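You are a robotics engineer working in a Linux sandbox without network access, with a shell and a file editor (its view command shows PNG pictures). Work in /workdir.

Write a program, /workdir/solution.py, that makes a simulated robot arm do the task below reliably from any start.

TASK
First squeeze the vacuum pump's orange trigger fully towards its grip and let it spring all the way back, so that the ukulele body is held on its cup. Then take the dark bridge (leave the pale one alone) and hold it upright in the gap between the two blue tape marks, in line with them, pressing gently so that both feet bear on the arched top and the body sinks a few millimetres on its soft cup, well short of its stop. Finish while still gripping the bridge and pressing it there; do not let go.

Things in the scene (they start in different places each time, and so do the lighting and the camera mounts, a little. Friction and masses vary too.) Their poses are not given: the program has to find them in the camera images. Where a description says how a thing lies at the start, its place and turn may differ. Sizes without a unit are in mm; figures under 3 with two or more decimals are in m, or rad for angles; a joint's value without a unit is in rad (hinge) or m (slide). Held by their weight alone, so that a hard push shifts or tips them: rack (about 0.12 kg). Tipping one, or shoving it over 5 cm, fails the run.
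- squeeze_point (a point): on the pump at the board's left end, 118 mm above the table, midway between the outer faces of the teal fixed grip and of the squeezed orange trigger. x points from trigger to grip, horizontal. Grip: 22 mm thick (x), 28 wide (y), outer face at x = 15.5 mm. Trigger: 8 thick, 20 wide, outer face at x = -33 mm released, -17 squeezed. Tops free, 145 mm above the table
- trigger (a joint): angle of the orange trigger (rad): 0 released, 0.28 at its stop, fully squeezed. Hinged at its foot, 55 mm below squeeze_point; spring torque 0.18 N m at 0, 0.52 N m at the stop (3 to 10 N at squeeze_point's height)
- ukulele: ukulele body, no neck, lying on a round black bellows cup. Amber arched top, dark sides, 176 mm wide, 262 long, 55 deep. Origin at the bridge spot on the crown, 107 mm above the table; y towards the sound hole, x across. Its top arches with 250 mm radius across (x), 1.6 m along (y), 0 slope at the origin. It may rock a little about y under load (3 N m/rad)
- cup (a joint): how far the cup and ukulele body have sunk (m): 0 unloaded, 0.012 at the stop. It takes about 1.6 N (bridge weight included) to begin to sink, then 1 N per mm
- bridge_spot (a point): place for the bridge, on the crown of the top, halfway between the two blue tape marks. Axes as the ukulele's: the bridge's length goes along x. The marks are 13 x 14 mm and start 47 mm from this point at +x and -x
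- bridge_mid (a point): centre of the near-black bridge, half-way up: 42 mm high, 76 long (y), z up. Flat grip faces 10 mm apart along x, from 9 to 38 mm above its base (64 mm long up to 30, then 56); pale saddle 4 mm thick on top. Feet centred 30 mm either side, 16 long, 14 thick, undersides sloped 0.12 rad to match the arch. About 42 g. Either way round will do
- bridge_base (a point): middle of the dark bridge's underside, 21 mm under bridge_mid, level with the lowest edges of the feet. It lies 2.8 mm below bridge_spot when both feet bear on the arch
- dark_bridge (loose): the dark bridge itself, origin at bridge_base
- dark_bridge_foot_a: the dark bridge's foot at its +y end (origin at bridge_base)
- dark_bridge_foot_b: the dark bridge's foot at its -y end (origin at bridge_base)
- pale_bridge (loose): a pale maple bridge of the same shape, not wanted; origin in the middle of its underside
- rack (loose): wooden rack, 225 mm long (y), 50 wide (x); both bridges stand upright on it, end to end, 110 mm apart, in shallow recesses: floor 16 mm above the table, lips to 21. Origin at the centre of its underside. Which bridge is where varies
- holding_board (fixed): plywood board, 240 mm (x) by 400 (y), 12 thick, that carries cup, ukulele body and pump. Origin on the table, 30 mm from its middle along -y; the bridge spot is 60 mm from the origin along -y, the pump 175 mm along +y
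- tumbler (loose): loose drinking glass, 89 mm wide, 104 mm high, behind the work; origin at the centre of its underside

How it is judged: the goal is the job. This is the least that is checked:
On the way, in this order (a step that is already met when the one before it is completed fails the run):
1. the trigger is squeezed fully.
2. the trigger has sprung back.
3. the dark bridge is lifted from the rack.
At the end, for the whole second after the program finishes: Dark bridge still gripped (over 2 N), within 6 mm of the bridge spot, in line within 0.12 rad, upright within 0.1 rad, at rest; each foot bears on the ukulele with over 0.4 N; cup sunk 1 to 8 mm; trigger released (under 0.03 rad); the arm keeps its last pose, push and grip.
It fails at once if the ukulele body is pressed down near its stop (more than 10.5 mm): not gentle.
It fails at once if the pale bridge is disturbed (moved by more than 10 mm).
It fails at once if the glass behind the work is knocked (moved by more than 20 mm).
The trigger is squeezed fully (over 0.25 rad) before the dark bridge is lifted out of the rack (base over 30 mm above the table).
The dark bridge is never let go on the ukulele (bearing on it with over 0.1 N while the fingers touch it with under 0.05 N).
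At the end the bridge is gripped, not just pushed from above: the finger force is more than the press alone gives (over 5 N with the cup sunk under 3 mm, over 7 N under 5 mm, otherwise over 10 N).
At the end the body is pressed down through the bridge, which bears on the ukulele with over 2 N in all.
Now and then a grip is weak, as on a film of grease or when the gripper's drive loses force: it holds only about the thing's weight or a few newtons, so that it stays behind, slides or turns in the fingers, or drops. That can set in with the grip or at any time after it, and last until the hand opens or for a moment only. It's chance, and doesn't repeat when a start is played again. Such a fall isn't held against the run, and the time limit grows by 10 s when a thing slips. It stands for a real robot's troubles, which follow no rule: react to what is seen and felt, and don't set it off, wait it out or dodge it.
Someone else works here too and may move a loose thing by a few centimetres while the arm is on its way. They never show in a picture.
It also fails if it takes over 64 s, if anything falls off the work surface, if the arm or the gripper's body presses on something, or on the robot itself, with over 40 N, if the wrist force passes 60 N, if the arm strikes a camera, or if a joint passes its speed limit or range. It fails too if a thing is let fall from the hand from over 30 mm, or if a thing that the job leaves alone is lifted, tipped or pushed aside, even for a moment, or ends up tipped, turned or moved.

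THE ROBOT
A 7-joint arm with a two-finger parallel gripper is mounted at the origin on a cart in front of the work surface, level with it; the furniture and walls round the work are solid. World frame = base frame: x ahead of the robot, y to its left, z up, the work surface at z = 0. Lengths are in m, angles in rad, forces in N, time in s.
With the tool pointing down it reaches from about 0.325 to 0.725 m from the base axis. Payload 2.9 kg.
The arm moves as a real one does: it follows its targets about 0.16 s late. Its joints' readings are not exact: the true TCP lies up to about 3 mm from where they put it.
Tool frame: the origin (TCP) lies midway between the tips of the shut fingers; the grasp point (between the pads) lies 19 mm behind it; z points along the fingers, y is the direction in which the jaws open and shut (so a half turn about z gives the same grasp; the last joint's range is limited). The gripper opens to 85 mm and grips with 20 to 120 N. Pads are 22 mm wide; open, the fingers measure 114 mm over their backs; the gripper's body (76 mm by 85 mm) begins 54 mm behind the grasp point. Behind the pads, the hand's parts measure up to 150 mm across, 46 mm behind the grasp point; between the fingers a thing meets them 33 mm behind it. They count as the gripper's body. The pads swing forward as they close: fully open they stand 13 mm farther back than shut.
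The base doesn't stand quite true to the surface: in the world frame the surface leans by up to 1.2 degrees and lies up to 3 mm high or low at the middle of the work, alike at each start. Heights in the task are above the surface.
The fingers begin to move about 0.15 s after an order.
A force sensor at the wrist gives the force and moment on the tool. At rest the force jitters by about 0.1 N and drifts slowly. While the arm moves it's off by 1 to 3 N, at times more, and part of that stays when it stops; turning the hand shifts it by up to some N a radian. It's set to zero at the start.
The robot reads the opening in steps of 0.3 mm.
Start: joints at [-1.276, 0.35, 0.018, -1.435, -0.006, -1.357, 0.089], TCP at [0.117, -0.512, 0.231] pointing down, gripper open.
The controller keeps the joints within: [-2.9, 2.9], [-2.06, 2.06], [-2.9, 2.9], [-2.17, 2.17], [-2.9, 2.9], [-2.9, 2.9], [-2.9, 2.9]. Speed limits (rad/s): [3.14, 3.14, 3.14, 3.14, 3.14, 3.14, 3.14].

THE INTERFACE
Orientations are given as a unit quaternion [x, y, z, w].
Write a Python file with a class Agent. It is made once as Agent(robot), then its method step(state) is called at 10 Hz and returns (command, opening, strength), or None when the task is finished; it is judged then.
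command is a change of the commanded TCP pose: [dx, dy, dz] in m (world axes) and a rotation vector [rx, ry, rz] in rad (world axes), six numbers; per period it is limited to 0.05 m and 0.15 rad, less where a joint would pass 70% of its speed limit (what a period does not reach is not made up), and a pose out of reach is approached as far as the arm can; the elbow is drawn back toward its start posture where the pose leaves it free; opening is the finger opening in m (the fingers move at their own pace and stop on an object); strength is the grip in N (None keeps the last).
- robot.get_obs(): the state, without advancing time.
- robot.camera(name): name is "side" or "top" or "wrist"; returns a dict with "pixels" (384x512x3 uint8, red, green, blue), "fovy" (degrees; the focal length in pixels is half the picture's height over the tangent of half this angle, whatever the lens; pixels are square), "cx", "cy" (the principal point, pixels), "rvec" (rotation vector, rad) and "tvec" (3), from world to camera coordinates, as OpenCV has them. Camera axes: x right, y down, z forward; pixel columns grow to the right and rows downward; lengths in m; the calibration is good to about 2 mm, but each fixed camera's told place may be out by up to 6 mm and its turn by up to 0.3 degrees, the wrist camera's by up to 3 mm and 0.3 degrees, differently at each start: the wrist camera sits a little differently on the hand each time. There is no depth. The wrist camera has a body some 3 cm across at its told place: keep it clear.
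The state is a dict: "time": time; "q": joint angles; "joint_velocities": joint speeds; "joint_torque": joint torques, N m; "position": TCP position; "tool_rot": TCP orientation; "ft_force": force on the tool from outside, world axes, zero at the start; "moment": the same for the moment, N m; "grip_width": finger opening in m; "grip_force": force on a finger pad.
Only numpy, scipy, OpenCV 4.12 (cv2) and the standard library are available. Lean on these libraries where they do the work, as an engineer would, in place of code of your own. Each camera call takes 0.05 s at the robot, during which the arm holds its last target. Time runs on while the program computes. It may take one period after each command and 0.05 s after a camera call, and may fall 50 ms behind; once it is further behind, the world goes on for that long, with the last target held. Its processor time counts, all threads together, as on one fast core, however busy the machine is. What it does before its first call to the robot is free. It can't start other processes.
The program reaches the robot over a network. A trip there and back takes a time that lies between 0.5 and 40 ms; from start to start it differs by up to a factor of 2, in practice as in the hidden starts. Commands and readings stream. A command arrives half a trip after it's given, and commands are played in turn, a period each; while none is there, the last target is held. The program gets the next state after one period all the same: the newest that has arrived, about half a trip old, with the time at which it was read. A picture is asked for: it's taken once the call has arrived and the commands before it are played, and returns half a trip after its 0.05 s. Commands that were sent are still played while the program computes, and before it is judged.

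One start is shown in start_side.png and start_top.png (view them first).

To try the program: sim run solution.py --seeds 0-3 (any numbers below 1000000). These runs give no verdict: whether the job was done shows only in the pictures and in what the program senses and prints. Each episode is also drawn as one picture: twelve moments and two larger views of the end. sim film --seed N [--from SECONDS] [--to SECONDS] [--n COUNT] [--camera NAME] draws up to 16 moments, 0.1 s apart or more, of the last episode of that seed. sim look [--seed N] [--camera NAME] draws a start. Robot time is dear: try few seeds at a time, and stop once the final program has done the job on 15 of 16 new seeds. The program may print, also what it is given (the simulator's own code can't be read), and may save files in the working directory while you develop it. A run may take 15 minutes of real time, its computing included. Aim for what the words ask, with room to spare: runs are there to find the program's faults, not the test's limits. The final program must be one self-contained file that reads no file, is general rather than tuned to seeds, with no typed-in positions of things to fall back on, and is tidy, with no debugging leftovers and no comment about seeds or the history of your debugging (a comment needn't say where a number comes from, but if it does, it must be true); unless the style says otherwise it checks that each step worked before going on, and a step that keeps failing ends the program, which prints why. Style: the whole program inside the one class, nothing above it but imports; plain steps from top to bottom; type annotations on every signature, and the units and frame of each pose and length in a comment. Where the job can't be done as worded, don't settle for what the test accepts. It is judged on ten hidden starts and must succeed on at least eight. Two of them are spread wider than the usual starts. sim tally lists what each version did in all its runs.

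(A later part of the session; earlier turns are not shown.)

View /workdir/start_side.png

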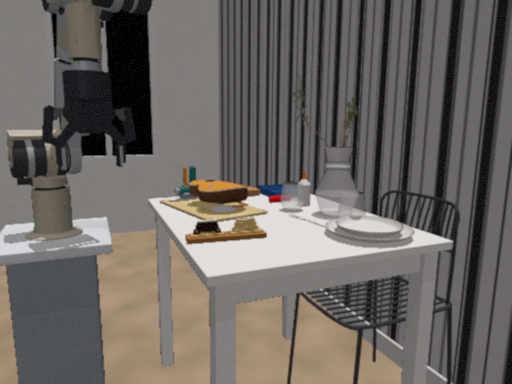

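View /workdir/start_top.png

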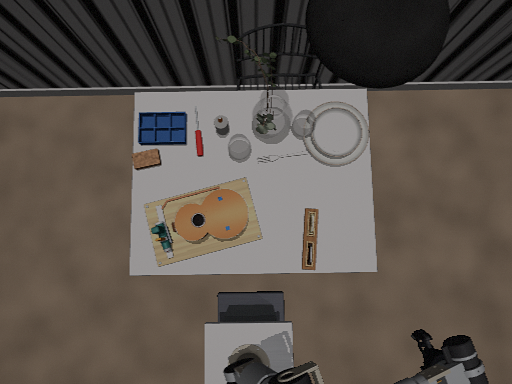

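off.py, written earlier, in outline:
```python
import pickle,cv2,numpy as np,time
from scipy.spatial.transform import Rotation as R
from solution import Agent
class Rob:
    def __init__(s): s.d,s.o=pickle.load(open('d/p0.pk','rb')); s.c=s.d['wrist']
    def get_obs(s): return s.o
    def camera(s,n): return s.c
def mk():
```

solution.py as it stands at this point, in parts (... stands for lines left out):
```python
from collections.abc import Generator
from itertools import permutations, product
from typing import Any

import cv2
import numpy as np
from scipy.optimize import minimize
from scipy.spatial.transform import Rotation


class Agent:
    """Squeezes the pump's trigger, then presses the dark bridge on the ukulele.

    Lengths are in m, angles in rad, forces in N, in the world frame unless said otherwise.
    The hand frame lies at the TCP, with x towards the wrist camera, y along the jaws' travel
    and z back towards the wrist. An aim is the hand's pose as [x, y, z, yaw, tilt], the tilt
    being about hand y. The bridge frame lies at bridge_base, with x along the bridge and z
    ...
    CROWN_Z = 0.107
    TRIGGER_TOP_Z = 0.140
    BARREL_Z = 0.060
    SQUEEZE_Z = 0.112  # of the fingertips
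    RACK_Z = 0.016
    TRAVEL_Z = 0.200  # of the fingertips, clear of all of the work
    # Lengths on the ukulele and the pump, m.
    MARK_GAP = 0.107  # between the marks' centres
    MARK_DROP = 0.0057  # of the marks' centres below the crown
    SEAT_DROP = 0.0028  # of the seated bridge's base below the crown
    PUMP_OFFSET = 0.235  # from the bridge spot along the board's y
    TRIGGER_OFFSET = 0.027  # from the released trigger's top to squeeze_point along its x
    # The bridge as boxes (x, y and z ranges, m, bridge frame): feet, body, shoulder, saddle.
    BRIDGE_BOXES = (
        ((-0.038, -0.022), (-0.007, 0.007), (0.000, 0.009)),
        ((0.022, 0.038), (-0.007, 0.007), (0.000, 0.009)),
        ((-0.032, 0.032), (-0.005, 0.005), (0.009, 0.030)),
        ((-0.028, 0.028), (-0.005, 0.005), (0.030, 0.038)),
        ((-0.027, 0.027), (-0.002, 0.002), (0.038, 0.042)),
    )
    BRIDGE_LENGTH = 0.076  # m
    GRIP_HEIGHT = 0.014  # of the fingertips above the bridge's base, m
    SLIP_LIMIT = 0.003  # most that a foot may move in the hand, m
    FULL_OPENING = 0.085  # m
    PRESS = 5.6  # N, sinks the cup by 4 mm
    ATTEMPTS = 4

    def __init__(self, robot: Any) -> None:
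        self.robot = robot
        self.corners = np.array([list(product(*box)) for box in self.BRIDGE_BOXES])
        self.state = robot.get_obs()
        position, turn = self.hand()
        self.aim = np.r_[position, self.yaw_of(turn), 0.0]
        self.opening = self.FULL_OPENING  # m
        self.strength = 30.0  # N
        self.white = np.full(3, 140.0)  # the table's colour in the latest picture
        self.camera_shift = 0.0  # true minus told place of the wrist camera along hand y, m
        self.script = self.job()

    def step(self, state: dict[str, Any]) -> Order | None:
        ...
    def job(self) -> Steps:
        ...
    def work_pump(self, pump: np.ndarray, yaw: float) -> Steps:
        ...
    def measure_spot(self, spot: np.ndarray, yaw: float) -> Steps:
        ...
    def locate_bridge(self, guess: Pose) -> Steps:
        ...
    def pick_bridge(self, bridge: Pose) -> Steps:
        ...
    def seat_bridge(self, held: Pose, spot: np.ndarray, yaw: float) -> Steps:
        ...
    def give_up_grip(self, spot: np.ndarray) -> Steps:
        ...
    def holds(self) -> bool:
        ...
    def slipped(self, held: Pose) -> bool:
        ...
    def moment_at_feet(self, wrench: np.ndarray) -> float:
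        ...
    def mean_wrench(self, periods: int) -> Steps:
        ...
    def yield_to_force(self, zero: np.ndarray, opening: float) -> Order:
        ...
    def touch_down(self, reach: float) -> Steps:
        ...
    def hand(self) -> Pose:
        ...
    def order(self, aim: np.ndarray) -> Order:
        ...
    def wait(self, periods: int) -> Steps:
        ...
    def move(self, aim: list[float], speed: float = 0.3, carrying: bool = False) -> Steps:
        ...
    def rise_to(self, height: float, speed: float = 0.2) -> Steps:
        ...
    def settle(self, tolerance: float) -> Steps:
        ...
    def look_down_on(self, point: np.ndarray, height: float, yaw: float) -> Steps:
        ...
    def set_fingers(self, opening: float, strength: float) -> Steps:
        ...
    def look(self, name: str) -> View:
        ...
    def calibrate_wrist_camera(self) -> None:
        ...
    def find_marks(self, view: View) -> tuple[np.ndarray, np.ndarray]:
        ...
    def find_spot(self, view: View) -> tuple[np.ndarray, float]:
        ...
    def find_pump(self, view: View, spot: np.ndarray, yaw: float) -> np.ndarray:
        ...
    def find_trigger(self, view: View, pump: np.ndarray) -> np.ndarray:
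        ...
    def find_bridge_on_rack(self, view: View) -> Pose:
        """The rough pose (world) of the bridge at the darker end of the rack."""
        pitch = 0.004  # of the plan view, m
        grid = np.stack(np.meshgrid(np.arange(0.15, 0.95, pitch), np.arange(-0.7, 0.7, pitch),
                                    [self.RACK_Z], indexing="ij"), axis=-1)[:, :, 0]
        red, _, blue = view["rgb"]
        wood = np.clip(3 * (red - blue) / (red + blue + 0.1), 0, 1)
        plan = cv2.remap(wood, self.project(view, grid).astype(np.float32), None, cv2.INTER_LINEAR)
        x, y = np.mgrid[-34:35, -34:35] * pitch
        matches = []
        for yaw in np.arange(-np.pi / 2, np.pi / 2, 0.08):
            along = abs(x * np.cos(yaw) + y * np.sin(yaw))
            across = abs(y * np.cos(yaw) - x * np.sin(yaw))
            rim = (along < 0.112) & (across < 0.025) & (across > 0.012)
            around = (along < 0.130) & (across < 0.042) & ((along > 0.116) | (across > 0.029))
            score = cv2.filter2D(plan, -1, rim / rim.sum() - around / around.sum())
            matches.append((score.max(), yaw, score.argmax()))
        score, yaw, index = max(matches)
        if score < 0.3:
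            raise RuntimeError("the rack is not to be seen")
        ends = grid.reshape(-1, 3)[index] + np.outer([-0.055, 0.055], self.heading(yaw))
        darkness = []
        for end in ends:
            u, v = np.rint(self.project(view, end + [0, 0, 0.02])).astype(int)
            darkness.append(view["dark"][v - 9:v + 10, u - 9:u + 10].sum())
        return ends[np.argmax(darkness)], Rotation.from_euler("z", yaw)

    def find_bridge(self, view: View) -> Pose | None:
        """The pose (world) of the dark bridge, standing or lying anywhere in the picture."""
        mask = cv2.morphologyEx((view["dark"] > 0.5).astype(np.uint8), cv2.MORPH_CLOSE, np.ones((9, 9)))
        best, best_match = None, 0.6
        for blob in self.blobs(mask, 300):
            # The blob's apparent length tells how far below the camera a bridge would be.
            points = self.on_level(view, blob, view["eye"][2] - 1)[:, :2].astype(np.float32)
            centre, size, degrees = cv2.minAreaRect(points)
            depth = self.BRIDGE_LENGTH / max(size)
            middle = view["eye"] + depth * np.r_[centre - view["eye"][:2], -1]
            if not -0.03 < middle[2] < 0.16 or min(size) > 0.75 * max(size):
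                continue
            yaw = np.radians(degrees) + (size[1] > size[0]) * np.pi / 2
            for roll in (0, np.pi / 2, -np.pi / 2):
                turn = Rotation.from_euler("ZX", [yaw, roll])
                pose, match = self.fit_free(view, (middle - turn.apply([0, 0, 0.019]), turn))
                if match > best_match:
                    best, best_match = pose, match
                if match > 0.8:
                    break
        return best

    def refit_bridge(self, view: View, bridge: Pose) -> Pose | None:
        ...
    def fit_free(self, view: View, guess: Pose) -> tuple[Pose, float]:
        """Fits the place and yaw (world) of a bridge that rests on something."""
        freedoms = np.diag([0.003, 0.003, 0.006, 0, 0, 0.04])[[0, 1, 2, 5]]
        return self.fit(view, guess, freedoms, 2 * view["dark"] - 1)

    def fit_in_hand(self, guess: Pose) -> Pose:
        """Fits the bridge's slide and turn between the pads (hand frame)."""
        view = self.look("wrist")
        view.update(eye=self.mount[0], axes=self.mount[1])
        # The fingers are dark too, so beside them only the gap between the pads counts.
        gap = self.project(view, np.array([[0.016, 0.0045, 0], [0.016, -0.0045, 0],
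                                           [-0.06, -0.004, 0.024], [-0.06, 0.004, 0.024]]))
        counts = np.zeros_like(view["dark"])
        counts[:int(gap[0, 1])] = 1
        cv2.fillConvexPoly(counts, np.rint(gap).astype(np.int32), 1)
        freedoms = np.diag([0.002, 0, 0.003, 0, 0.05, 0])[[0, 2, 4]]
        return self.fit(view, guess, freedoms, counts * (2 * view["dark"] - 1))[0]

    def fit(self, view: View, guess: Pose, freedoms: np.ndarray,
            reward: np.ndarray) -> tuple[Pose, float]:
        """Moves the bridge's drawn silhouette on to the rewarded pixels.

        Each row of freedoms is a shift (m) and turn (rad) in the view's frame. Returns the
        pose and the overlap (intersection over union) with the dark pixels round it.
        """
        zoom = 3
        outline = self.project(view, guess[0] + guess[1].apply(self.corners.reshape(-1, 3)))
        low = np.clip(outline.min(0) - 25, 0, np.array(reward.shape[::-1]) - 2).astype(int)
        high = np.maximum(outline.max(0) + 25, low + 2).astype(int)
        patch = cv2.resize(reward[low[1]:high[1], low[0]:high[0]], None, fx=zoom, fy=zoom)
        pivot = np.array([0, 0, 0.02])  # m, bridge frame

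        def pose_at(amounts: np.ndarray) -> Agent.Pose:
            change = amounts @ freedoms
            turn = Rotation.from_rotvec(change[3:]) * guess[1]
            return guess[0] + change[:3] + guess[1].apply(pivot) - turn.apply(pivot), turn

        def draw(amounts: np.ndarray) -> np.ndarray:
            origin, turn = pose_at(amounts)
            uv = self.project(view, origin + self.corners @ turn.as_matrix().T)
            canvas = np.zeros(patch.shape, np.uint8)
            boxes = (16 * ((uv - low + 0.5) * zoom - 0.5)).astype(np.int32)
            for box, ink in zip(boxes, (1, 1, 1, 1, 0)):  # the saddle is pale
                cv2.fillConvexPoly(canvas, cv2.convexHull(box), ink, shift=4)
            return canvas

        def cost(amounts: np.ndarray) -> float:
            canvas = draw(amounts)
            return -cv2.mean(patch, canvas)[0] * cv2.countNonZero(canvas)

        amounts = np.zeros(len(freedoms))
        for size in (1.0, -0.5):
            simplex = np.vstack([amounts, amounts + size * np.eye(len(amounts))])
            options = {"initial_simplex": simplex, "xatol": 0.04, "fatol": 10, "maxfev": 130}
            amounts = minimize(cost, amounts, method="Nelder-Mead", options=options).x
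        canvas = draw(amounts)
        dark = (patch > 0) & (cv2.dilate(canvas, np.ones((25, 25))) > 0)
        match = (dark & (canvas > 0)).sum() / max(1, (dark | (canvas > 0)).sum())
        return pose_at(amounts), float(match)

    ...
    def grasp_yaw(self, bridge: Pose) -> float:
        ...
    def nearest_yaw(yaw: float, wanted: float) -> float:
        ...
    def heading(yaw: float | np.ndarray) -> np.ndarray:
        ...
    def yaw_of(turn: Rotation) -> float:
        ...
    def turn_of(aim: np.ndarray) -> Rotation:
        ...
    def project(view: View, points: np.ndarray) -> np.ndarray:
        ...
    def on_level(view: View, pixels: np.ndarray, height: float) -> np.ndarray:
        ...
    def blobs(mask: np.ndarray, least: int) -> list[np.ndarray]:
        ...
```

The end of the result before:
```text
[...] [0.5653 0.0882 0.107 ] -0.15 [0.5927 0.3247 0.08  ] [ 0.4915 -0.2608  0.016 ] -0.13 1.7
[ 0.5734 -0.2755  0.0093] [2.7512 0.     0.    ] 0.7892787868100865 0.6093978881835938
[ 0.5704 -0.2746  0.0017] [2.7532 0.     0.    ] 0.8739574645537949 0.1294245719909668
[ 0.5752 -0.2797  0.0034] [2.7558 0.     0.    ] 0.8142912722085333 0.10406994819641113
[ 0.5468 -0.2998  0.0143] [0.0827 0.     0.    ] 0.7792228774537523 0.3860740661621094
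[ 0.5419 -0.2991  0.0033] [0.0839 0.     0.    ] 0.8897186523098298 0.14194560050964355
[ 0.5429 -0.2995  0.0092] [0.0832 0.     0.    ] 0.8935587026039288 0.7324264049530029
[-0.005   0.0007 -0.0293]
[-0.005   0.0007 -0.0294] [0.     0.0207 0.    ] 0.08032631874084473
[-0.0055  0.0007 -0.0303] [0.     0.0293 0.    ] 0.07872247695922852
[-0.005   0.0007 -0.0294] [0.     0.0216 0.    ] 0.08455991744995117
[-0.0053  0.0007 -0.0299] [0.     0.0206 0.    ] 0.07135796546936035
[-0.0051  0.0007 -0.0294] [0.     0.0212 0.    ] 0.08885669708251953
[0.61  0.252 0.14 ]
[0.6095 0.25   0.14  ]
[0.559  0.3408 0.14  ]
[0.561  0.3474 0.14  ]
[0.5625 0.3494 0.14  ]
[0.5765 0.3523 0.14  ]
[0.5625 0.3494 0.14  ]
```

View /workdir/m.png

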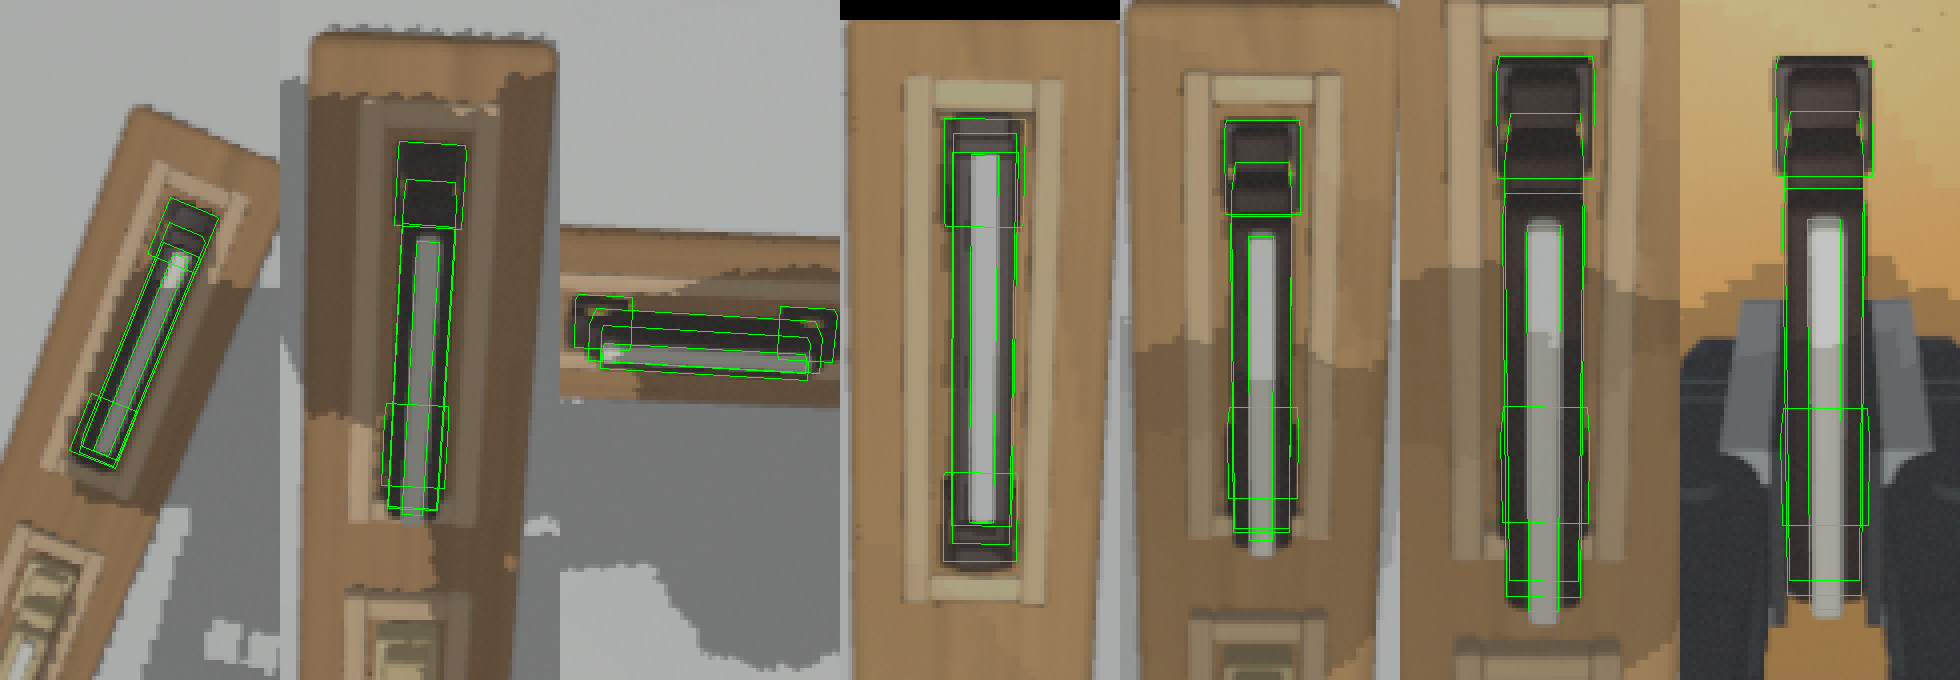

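```bash
cd /workdir; python3 - <<'E'
s=open('solution.py').read()
s=s.replace('''            change = amounts @ freedoms
''','''            change = amounts[:-1] @ freedoms
''')
s=s.replace('''            uv = self.project(view, origin + self.corners @ turn.as_matrix().T)
''','''            corners = self.corners + np.clip(0.0003 * amounts[-1], -0.0008, 0.0008) * self.swell
            uv = self.project(view, origin + corners @ turn.as_matrix().T)
''')
s=s.replace("amounts = np.zeros(len(freedoms))","amounts = np.zeros(len(freedoms) + 1)  # the last lets blur thin or thicken the dark parts")
s=s.replace('''        self.state = robot.get_obs()
        position, turn = self.hand()
        self.aim''','''        outward = np.array(list(product((-1, 1), (-1, 1), (0, 0))))
        self.swell = np.array([outward] * 4 + [-outward])  # corner shifts that thicken the dark
        cv2.setNumThreads(1)
        self.state = robot.get_obs()
        position, turn = self.hand()
        self.aim''')
s=s.replace('"maxfev": 130','"maxfev": 150')
s=s.replace("pitch = 0.004  #","pitch = 0.005  #").replace("np.arange(0.15, 0.95, pitch), np.arange(-0.7, 0.7, pitch)","np.arange(0.25, 0.85, pitch), np.arange(-0.6, 0.6, pitch)").replace("np.mgrid[-34:35, -34:35]","np.mgrid[-27:28, -27:28]").replace("np.pi / 2, 0.08)","np.pi / 2, 0.1)")
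s=s.replace("score = cv2.filter2D(plan, -1, rim / rim.sum() - around / around.sum())","kernel = (rim / rim.sum() - around / around.sum()).astype(np.float32)\n            score = cv2.filter2D(plan, -1, kernel)")
open('solution.py','w').write(s)
E
python3 off.py
```

View /workdir/m.png

```text
0.0010999999999999933 [ 0.0803 -0.0002  0.1431]
[0.5425 0.0337 0.107 ] -0.3 [0.6358 0.2508 0.08  ] [ 0.5763 -0.2749  0.016 ] -0.37 0.32
[ 0.5806 -0.0235  0.107 ] 0.29 [0.5116 0.1978 0.08  ] [ 0.492  -0.3453  0.016 ] -0.27 0.33
[ 0.5857 -0.0128  0.107 ] -0.22 [0.643  0.2115 0.08  ] [ 0.6092 -0.3393  0.016 ] -0.17 0.32
[0.5478 0.1032 0.107 ] 0.07 [0.5184 0.3293 0.08  ] [ 0.4601 -0.2711  0.016 ] -0.07 0.32
[0.5304 0.0477 0.107 ] -0.23 [0.5928 0.2749 0.08  ] [ 0.46   -0.1716  0.016 ] 0.03 0.32
[0.5656 0.0594 0.107 ] -0.12 [0.5715 0.2889 0.08  ] [ 0.5242 -0.2643  0.016 ] -0.17 0.31
[0.5495 0.1263 0.107 ] -0.09 [0.6033 0.3533 0.08  ] [ 0.565  -0.2734  0.016 ] 0.03 0.31
[0.5653 0.0882 0.107 ] -0.15 [0.5927 0.3247 0.08  ] [ 0.4901 -0.2661  0.016 ] -0.07 0.31
[ 0.5736 -0.2754  0.0121] [2.7512 0.     0.    ] 0.7836829008176324 0.1662304401397705
[ 0.5703 -0.2746  0.0009] [2.7532 0.     0.    ] 0.8761587334652641 0.0731348991394043
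[ 0.575  -0.28    0.0019] [2.7557 0.     0.    ] 0.8144867118290776 0.051842689514160156
[ 0.5468 -0.2998  0.0154] [0.0858 0.     0.    ] 0.7918367346938775 0.27248668670654297
[ 0.5435 -0.2991  0.0088] [0.0848 0.     0.    ] 0.8979318951684793 0.07290482521057129
[ 0.5431 -0.2994  0.0093] [0.0802 0.     0.    ] 0.8947531501755835 0.37131381034851074
[-0.0048  0.0007 -0.0292]
[-0.0054  0.0007 -0.0301] [0.     0.0225 0.    ] 0.036504268646240234
[-0.0053  0.0007 -0.0298] [0.     0.0278 0.    ] 0.03918910026550293
[-0.0052  0.0007 -0.0295] [0.     0.0251 0.    ] 0.0493922233581543
[-0.0052  0.0007 -0.0295] [0.     0.0272 0.    ] 0.03767848014831543
[-0.0052  0.0007 -0.0298] [0.     0.0189 0.    ] 0.042386531829833984
[0.61  0.252 0.14 ]
[0.6095 0.25   0.14  ]
[0.559  0.3408 0.14  ]
[0.561  0.3474 0.14  ]
[0.5625 0.3494 0.14  ]
[0.5765 0.3523 0.14  ]
[0.5625 0.3494 0.14  ]
```

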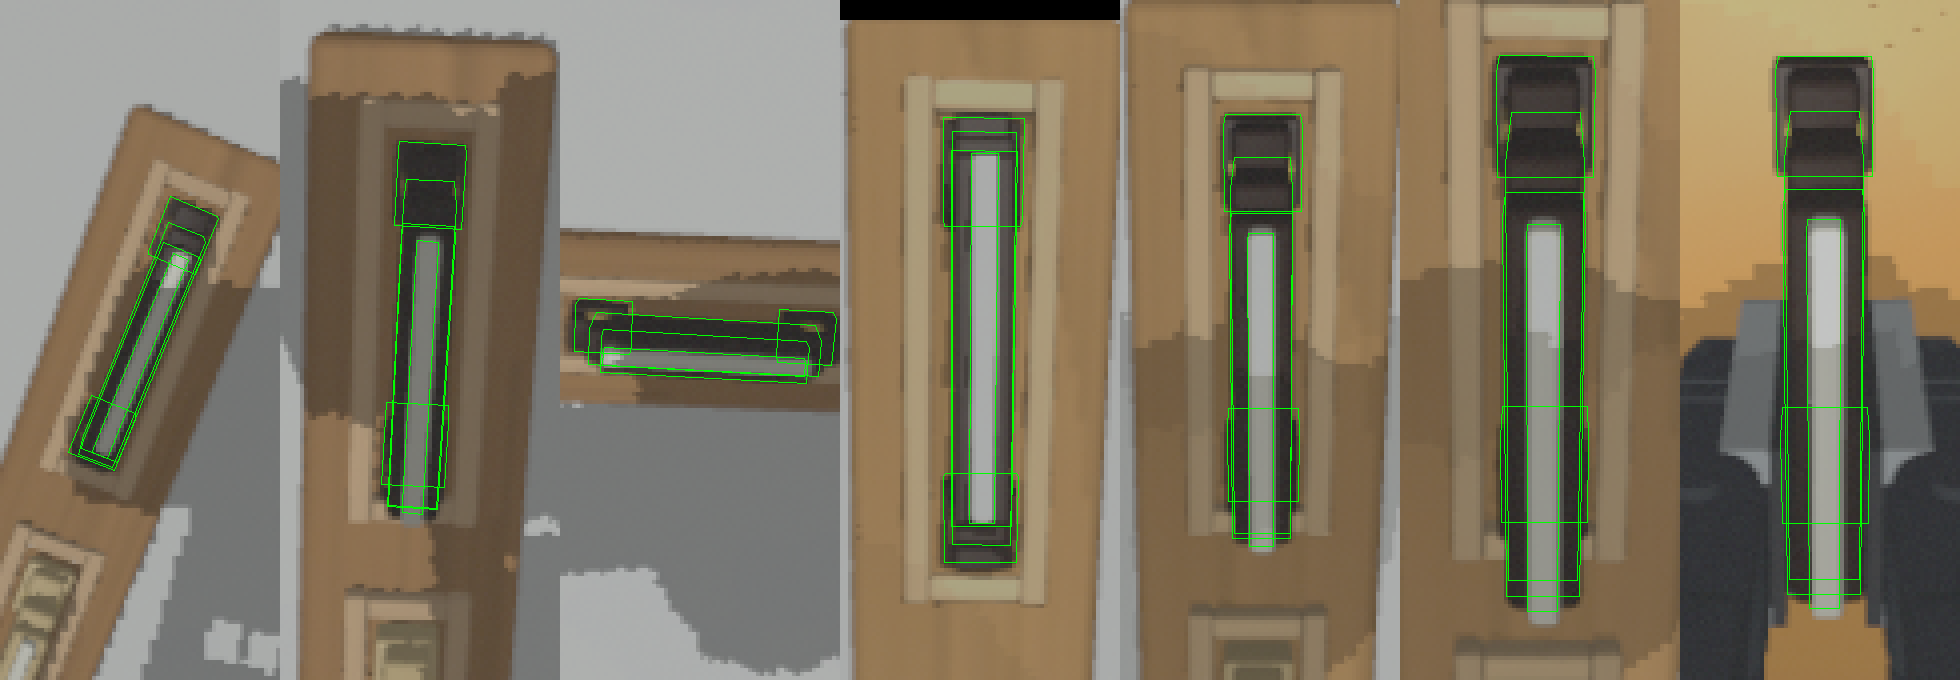

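```bash
cd /workdir; cat > t4.py <<'E'
from off import *
r,a=mk(); a.camera_shift=0
P1,_=pickle.load(open('d/p1.pk','rb')); P2,_=pickle.load(open('d/b6.pk','rb')); P2=[p[1:] for p in P2]
import solution
last={}
om=solution.minimize
def mm(*x,**k):
    q=om(*x,**k); last['q']=q; return q
solution.minimize=mm
ims=[]
for n,c,o in [P1[1],P1[2],P1[3],P2[7],P2[8],P2[9]]:
    r.c=c; v=a.look('wrist'); b=a.find_bridge(v); row=[]
    for z in np.arange(0,.031,.003):
        m=b[0]+[0,0,.025]; p=v['eye']+(m-v['eye'])*(z+.025-v['eye'][2])/(m[2]-v['eye'][2])-[0,0,.025]
        q,mt=a.fit(v,(p,b[1]),np.diag([.001,.001,0,0,0,.01])[[0,1,5]],2*v['dark']-1); row.append((last['q'].fun,last['q'].x[-1]))
        if abs(z-.018)<1e-4: ims.append(overlay(a,v,dict(pixels=np.dstack([v['dark']*255]*3)),q)); print(q[0])
    print(np.array(row).T.round(1))
cv2.imwrite('m.png',np.hstack(ims))
E
python3 t4.py
```

View /workdir/m.png

```text
[ 0.5744 -0.2754  0.018 ]
[[-3481.1 -3524.1 -3514.  -3518.8 -3505.6 -3472.9 -3413.  -3344.5 -3194.8 -3083.2 -2916.2]
 [   -0.     -0.1    -0.3    -0.1    -0.2    -0.4    -0.4    -0.7    -0.6    -0.9    -0.7]]
[ 0.5741 -0.276   0.018 ]
[[-7278.9 -7272.8 -7236.  -7118.9 -6919.9 -6702.6 -6435.8 -6138.2 -5834.  -5516.2 -5211.3]
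 [    0.1     0.     -0.2    -0.3    -0.6    -0.7    -0.9    -1.3    -1.6    -1.8    -2.2]]
[ 0.5764 -0.2763  0.018 ]
[[-5215.8 -5227.2 -5219.8 -5188.9 -5111.2 -5015.1 -4882.  -4784.1 -4724.5 -4652.1 -4561.7]
 [    0.1     0.1     0.1    -0.4    -0.6    -1.1    -1.4    -2.1    -3.8    -3.3    -4. ]]
[ 0.547  -0.2997  0.018 ]
[[-6724.6 -6856.9 -7077.4 -7322.9 -7397.  -7381.2 -7236.2 -7049.9 -6586.3 -5998.1 -5198.1]
 [   -0.9    -0.9    -0.9    -1.     -1.1    -0.7    -1.1    -1.2    -1.4    -1.4    -1.5]]
[ 0.5458 -0.299   0.018 ]
[[-8744.6 -8856.2 -8920.9 -8928.6 -8773.2 -8438.5 -8174.4 -7718.9 -7232.6 -6797.6 -6430.5]
 [   -0.3    -0.5    -0.6    -0.7    -0.9    -0.8    -1.1    -1.6    -1.4    -2.     -2.4]]
[ 0.5459 -0.2992  0.018 ]
[[-14736.3 -15146.8 -15422.5 -15595.2 -15445.3 -14899.  -14199.8 -13249.4 -12386.6 -11497.8 -10582. ]
 [     0.2      0.2     -0.1     -0.3     -0.4     -0.8     -1.2     -1.5     -1.9     -2.2     -2.7]]
```

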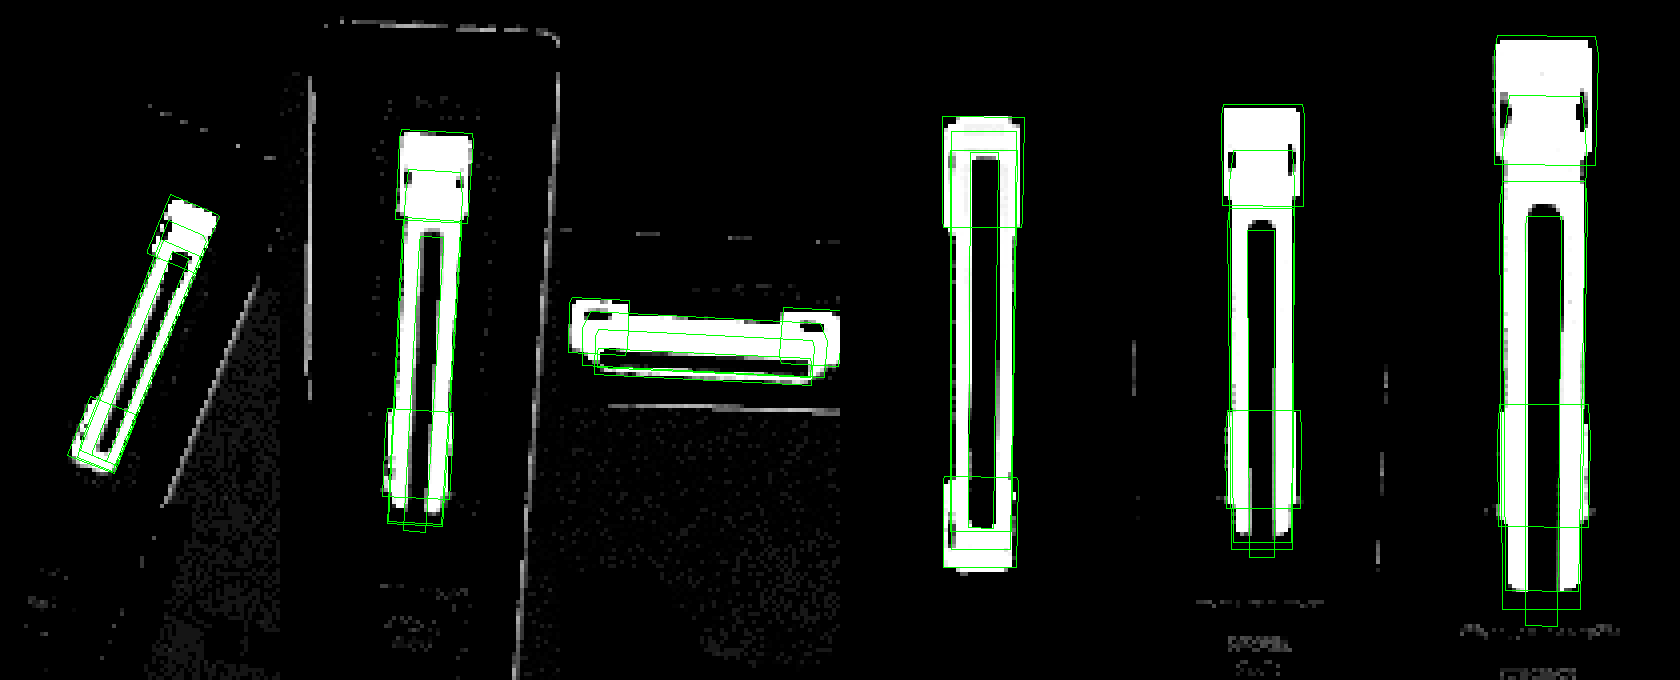

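```bash
cd /workdir; cat > t5.py <<'E'
from off import *
from itertools import product
from scipy.optimize import least_squares
r,a=mk(); a.camera_shift=0
P1,_=pickle.load(open('d/p1.pk','rb')); P2,_=pickle.load(open('d/b6.pk','rb')); P2=[p[1:] for p in P2]
V=[]
for k,(n,c,o) in zip([0,0,1,1,1],[P1[1],P1[2],P2[7],P2[8],P2[9]]):
    r.c=c; v=a.look('wrist'); b=a.find_bridge(v); uv=a.project(v,b[0]+a.corners@b[1].as_matrix().T).reshape(-1,2)
    lo=(uv.min(0)-8).astype(int); hi=(uv.max(0)+8).astype(int); V.append((k,v,lo,v['dark'][lo[1]:hi[1],lo[0]:hi[0]],c))
names='c cs fl ft fh bt sl sh dl dt er'.split(); x0=np.array([1.5,1,38,7,7,5,28,38,27,2,.3])
def model(m):
    c,cs,fl,ft,fh,bt,sl,sh,dl,dt,er=m
    B=[((-fl,-22),(-ft,ft),(0,fh)),((22,fl),(-ft,ft),(0,fh)),((-32,32),(-bt,bt),(fh,30)),((-sl,sl),(-bt,bt),(28,sh)),((-dl,dl),(-dt,dt),(sh-cs,42))]
    sg=np.array(list(product((-1,1),repeat=3)))
    return np.array([np.concatenate([np.array(list(product(*b)))-sg*(1-e)*cc for e in np.eye(3)]) for b,cc in zip(B,[c]*4+[cs])])/1000
def rend(x):
    M=model(x[:11]); out=[]
    for k,v,lo,d,_ in V:
        p=x[11+4*k:15+4*k]; uv=a.project(v,p[:3]/1000+M@R.from_euler('z',p[3]/30).as_matrix().T); Z=16
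        cv=np.zeros((d.shape[0]*Z,d.shape[1]*Z),'u1')
        for b,ink in zip((16*((uv-lo+.5)*Z-.5)).astype('i4'),(255,255,255,255,0)): cv2.fillConvexPoly(cv,cv2.convexHull(b),ink,shift=4)
        out.append(cv2.resize(cv,d.shape[::-1],interpolation=cv2.INTER_AREA)/255.)
    return out
def res(x): return np.concatenate([cv2.GaussianBlur(o-V[i][3],(0,0),.7).ravel() for i,o in enumerate(rend(x))]+[(x[:11]-x0)*.3])
def jac(x): return np.array([(res(x+e*.15)-res(x-e*.15))/.3 for e in np.eye(len(x))]).T
s=least_squares(res,np.r_[x0,574.5,-275.6,18,2.753*30,546.5,-299.3,18,.083*30],jac,max_nfev=25)
print(dict(zip(names,s.x.round(2))),s.x[11:],s.cost)
ims=[cv2.resize(np.dstack([o,V[i][3],V[i][3]])*255,None,fx=4,fy=4,interpolation=0) for i,o in enumerate(rend(s.x))]
cv2.imwrite('m.png',np.hstack([np.pad(i,((0,760-len(i)),(0,0),(0,0))) for i in ims]))
E
python3 t5.py
```

View /workdir/m.png

```text
{'c': np.float64(1.52), 'cs': np.float64(1.12), 'fl': np.float64(37.82), 'ft': np.float64(6.46), 'fh': np.float64(11.34), 'bt': np.float64(4.68), 'sl': np.float64(28.5), 'sh': np.float64(35.11), 'dl': np.float64(27.12), 'dt': np.float64(1.96), 'er': np.float64(0.3)} [ 573.5255 -275.7079   13.849    82.5299  546.6216 -299.2553   19.2593    2.5171] 170.57708075810945
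[ WARN:0@3.823] global loadsave.cpp:1063 imwrite_ Unsupported depth image for selected encoder is fallbacked to CV_8U.
```

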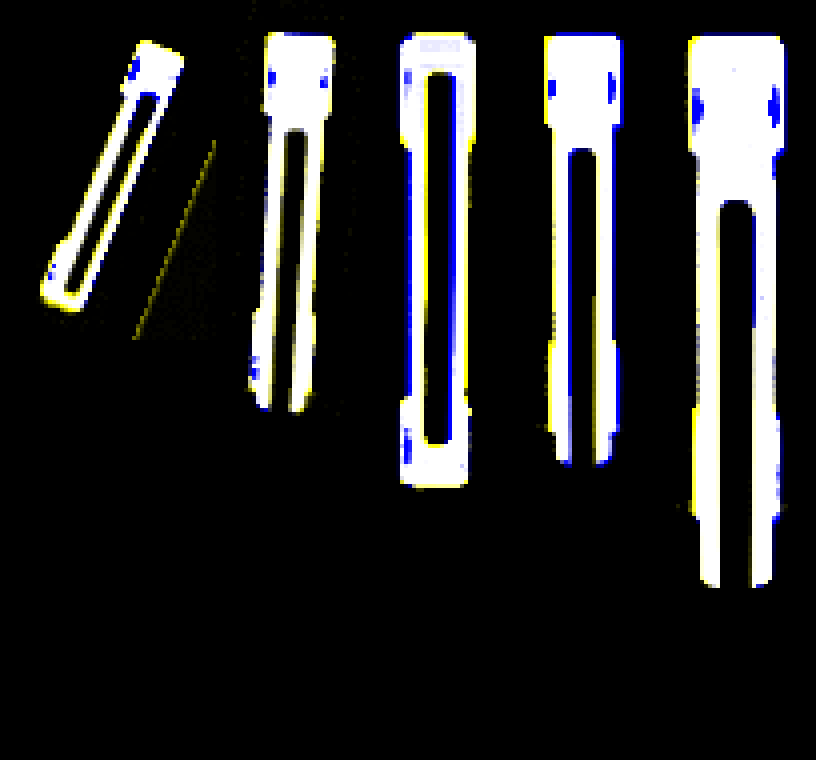

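```bash
cd /workdir; python3 - <<'E'
s=open('solution.py').read()
a=s.index("    # The bridge as boxes"); b=s.index("    BRIDGE_LENGTH")
s=s[:a]+'''    # The bridge's look as boxes (x, y and z ranges, m, bridge frame): feet, body, shoulder, saddle.
    BRIDGE_BOXES = (
        ((-0.0378, -0.0220), (-0.0066, 0.0066), (0.000, 0.0110)),
        ((0.0220, 0.0378), (-0.0066, 0.0066), (0.000, 0.0110)),
        ((-0.0320, 0.0320), (-0.0047, 0.0047), (0.009, 0.0300)),
        ((-0.0285, 0.0285), (-0.0047, 0.0047), (0.026, 0.0352)),
        ((-0.0271, 0.0271), (-0.0020, 0.0020), (0.034, 0.0420)),
    )
    CHAMFERS = (0.0015, 0.0015, 0.0015, 0.0015, 0.0011)  # of the boxes' edges, m
'''+s[b:]
a=s.index("        self.corners = "); b=s.index("        cv2.setNumThreads")
s=s[:a]+'''        signs = np.array(list(product((-1, 1), repeat=3)))
        self.corners = np.array([  # of each chamfered box, m, bridge frame
            np.vstack([list(product(*box)) - chamfer * signs * inset for inset in 1 - np.eye(3)])
            for box, chamfer in zip(self.BRIDGE_BOXES, self.CHAMFERS)])
        outward = np.tile(signs * [1, 1, 0], (3, 1))
        self.swell = np.array([outward] * 4 + [-outward])  # corner shifts that thicken the dark
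'''+s[b:]
s=s.replace('''        freedoms = np.diag([0.003, 0.003, 0.006, 0, 0, 0.04])[[0, 1, 2, 5]]
''','''        freedoms = np.diag([0.002, 0.002, 0, 0, 0, 0.04])[[0, 1, 2, 5]]
        freedoms[2, :3] = 0.03 * (view["eye"] - guess[0] - guess[1].apply([0, 0, 0.02]))
''')
s=s.replace('''        freedoms = np.diag([0.002, 0, 0.003, 0, 0.05, 0])[[0, 2, 4]]
''','''        freedoms = np.array([[0.002, 0, 0, 0, 0, 0], [0.002, 0, 0.004, 0, 0, 0], [0, 0, 0, 0, 0.05, 0]])
''')
open('solution.py','w').write(s)
E
python3 off.py | tail -n 19 | head -12
```

```bash
cd /workdir; cat > mkdev.py <<'E'
import sys
src=open('solution.py').read().replace('class Agent:','class Base:').replace('Agent.','Base.')
src+='''
import pickle, time, traceback, sys
np.set_printoptions(suppress=True,linewidth=200,precision=4)
class Rec:
    def __init__(s,r,a): s.r=r; s.a=a
    def get_obs(s): return s.r.get_obs()
    def camera(s,n):
        c=s.r.camera(n); s.a.pics.append((s.a.tag(),n,c,s.a.state)); return c
class Agent(Base):
    def __init__(s,r):
        s.pics=[]; s.log=[]; s.name=f'/workdir/d/r{int(time.time()*10)%10**7}.pk'; super().__init__(Rec(r,s)); print(s.name); s.n=0
    def tag(s):
        g=getattr(s.script,'gi_yieldfrom',None) if not s.script.gi_running else None
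        if g is not None: s._t=g.__name__
        return getattr(s,'_t','start')
    def dump(s): pickle.dump((s.pics,s.log),open(s.name,'wb'))
    def step(s,st):
        s.log.append((s.tag(),st,s.aim[:3].copy(),(s.turn_of(s.aim)*Rotation.from_euler('x',np.pi)).as_quat()))
        try: r=super().step(st)
        except Exception: print(traceback.format_exc()); r=None
        if r is None:
            s.state=st; s.robot.camera('wrist'); s.robot.camera('side'); s.dump()
        elif np.linalg.norm(st['ft_force'])>35: s.dump()
        return r
    def P(s,*a): print(f"{s.state['time']:.1f}",*a)
    def calibrate_wrist_camera(s): super().calibrate_wrist_camera(); s.P('shift',round(s.camera_shift*1000,1))
    def measure_spot(s,a,b):
        L=[l[1] for l in s.log if l[0]=='work_pump']; k=max(L,key=lambda o:o['grip_force']); s.P('pump w',round(k['grip_width'],4),'gf',round(k['grip_force']),'F',k['ft_force'].round(1),'max',max(np.linalg.norm(o['ft_force']) for o in L).round(1))
        r=yield from super().measure_spot(a,b); s.P('spot',r[0],round(r[1],3),'top diff',r[0]-a); s._spot=r; return r
    def find_bridge(s,v):
        b=super().find_bridge(v); s.P('find',b and (b[0],b[1].as_euler('ZYX'))); return b
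    def refit_bridge(s,v,g):
        b=super().refit_bridge(v,g); s.P('refit',b and (b[0],b[1].as_euler('ZYX'))); return b
    def fit_in_hand(s,g,*a):
        b=super().fit_in_hand(g,*a); s.P('hand',b[0]*1000,b[1].as_rotvec()[1].round(3),'w',round(s.state['grip_width'],4),'gf',round(s.state['grip_force'])); return b
    def moment_at_feet(s,w):
        m=super().moment_at_feet(w); s.P('press',w[:3].round(2),'M',round(m,3),'z',s.state['position'][2].round(4),'tilt',s.aim[4].round(3)); return m
'''
if len(sys.argv)>1: src+=open(sys.argv[1]).read()
open('dev.py','w').write(src)
E
python3 mkdev.py; sim run dev.py --seeds 0-3
```

```text
[ 0.574  -0.2755  0.0155] [2.7491 0.     0.    ] 0.8387687797728105 0.13093328475952148
[ 0.5722 -0.2753  0.0094] [2.7508 0.     0.    ] 0.9082278481012658 0.1435408592224121
[ 0.5757 -0.2786  0.0099] [2.756 0.    0.   ] 0.8683717193358329 0.14798378944396973
[ 0.5467 -0.2998  0.0179] [0.0842 0.     0.    ] 0.8413909340903043 0.16849851608276367
[ 0.5449 -0.2989  0.0143] [0.0794 0.     0.    ] 0.9290010936930369 0.14318180084228516
[ 0.5458 -0.2992  0.0173] [0.0807 0.     0.    ] 0.9116165550189541 0.922433614730835
[-0.0021  0.0006 -0.0213]
[-0.0028  0.0006 -0.0228] [0.     0.0176 0.    ] 0.09254837036132812
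[-0.0028  0.0006 -0.0228] [0.     0.0201 0.    ] 0.08851766586303711
[-0.0028  0.0006 -0.0225] [0.   0.02 0.  ] 0.08894753456115723
[-0.0027  0.0006 -0.0227] [0.     0.0186 0.    ] 0.08313512802124023
[-0.0028  0.0006 -0.0229] [0.     0.0137 0.    ] 0.07916378974914551
```

```text
seed 0: ran (32.1 s, 0.27 s of it while the program computed)
  peaks (forces smoothed over 0.04 s; joint_speed as a share of its limit): {'wrist_N': 12.92, 'joint_speed': 0.29}
  printed:
    /workdir/d/r2195620.pk
    0.3 shift 0.9
    11.5 pump w 0.033 gf 30 F [0.3 0.7 6.5] max 12.5
    16.4 spot [0.5367 0.0359 0.109 ] -0.301 top diff [-0.0057  0.0022  0.002 ]
    18.2 find (array([ 0.5744, -0.2751,  0.0163]), array([2.7466, 0.    , 0.    ]))
    20.4 refit (array([ 0.5733, -0.2749,  0.0135]), array([2.7522, 0.    , 0.    ]))
    22.0 refit (array([ 0.5739, -0.2758,  0.0155]), array([2.7506, 0.    , 0.    ]))
    22.8 hand [  0.9781  -0.5067 -11.7369] 0.021 w 0.0086 gf 62
    23.7 hand [  0.6406  -0.5067 -12.8522] 0.016 w 0.0086 gf 62
    24.9 hand [  0.9116  -0.5067 -12.3742] 0.016 w 0.0086 gf 62
    26.6 hand [  0.823   -0.5067 -11.9755] 0.021 w 0.0086 gf 62
    27.4 hand [  0.4886  -0.5067 -12.7756] 0.024 w 0.0086 gf 62
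    30.6 hand [  0.776   -0.5067 -12.42  ] 0.018 w 0.0086 gf 63
    30.6 press [0.45 0.09 5.89] M 0.01 z 0.1129 tilt 0.0
    The bridge is seated and pressed at 30.6 s.
seed 1: ran (29.53 s, 0.2 s of it while the program computed)
  peaks (forces smoothed over 0.04 s; joint_speed as a share of its limit): {'wrist_N': 12.85, 'joint_speed': 0.26}
  printed:
    /workdir/d/r2195618.pk
    0.2 shift -1.7
    12.4 pump w 0.0336 gf 31 F [2.  0.5 3.8] max 12.9
    17.3 spot [ 0.551  -0.046   0.1081] 0.262 top diff [ 0.0034 -0.0062  0.0011]
    19.1 find (array([ 0.4522, -0.3649,  0.0231]), array([2.8192, 0.    , 0.    ]))
    22.0 refit (array([ 0.4521, -0.3646,  0.0185]), array([2.8162, 0.    , 0.    ]))
    23.3 refit (array([ 0.4514, -0.3648,  0.0173]), array([2.8184, 0.    , 0.    ]))
    24.1 hand [  1.1917  -0.4598 -10.3613] 0.016 w 0.0086 gf 62
    25.1 hand [ 1.6671 -0.4598 -8.3144] 0.026 w 0.0086 gf 61
    26.2 hand [ 2.0735 -0.4598 -8.5174] 0.016 w 0.0086 gf 61
    28.0 hand [-16.3893  -0.4598  20.1456] 0.788 w 0.0086 gf 61
    The bridge slipped in the fingers; taking it anew.
    Gave up at 28.0 s: slip
seed 2: ran (30.84 s, 0.11 s of it while the program computed)
  peaks (forces smoothed over 0.04 s; joint_speed as a share of its limit): {'wrist_N': 15.4, 'joint_speed': 0.37}
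  printed:
    /workdir/d/r2195618.pk
    0.1 shift 0.4
    11.4 pump w 0.033 gf 35 F [2.4 0.9 4.3] max 17.2
    16.3 spot [ 0.5628 -0.0237  0.1064] -0.256 top diff [-0.0067  0.0004 -0.0006]
    18.2 find (array([ 0.5724, -0.3595,  0.0134]), array([2.8823, 0.    , 0.    ]))
    19.6 refit (array([ 0.5709, -0.3585,  0.0102]), array([2.8869, 0.    , 0.    ]))
    20.9 refit (array([ 0.5714, -0.3589,  0.0121]), array([2.883, 0.   , 0.   ]))
    21.7 hand [  0.9046  -0.2868 -10.1568] -0.0 w 0.0089 gf 63
    22.6 hand [ 1.0381 -0.2868 -9.8713] -0.004 w 0.0089 gf 62
    23.7 hand [ 0.9711 -0.2868 -9.6657] 0.008 w 0.0089 gf 62
    25.5 hand [  0.6686  -0.2868 -10.6261] 0.006 w 0.0089 gf 62
    26.4 hand [ 1.2691 -0.2868 -9.2739] -0.004 w 0.0089 gf 62
    29.3 hand [  0.3011  -0.2868 -10.7892] 0.008 w 0.0089 gf 63
    29.3 press [-0.55  0.58  5.23] M 0.034 z 0.1092 tilt 0.0
    The bridge is seated and pressed at 29.3 s.
seed 3: ran (33.4 s, 0.12 s of it while the program computed)
  peaks (forces smoothed over 0.04 s; joint_speed as a share of its limit): {'wrist_N': 13.88, 'joint_speed': 0.32}
  printed:
    /workdir/d/r2195620.pk
    0.1 shift 0.2
    12.1 pump w 0.0345 gf 30 F [1.5 1.8 6.9] max 14.4
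    17.0 spot [0.5299 0.099  0.1101] 0.04 top diff [0.0001 0.006  0.0031]
    18.9 find (array([ 0.4332, -0.2796,  0.019 ]), array([3.0578, 0.    , 0.    ]))
    21.5 refit (array([ 0.4315, -0.2792,  0.0156]), array([3.0576, 0.    , 0.    ]))
    22.9 refit (array([ 0.4323, -0.2798,  0.0188]), array([3.0608, 0.    , 0.    ]))
    23.6 hand [  0.7429  -0.4492 -10.9927] 0.02 w 0.0089 gf 62
    24.6 hand [  0.7457  -0.4492 -11.094 ] 0.011 w 0.0089 gf 62
    25.8 hand [  1.2947  -0.4492 -10.136 ] -0.011 w 0.0089 gf 62
    27.8 hand [ 1.2299 -0.4492 -9.3685] 0.025 w 0.0089 gf 62
    28.6 hand [  0.9065  -0.4492 -11.1839] 0.013 w 0.0089 gf 62
    31.9 hand [  0.9304  -0.4492 -11.1414] 0.013 w 0.0089 gf 63
    31.9 press [0.19 0.4  5.64] M 0.001 z 0.1122 tilt 0.0
    The bridge is seated and pressed at 31.9 s.
seed 0 drawn, picture: /workdir/pics/film_8_0.png
seed 1 drawn, picture: /workdir/pics/film_8_1.png
seed 2 drawn, picture: /workdir/pics/film_8_2.png
seed 3 drawn, picture: /workdir/pics/film_8_3.png
4 run
```

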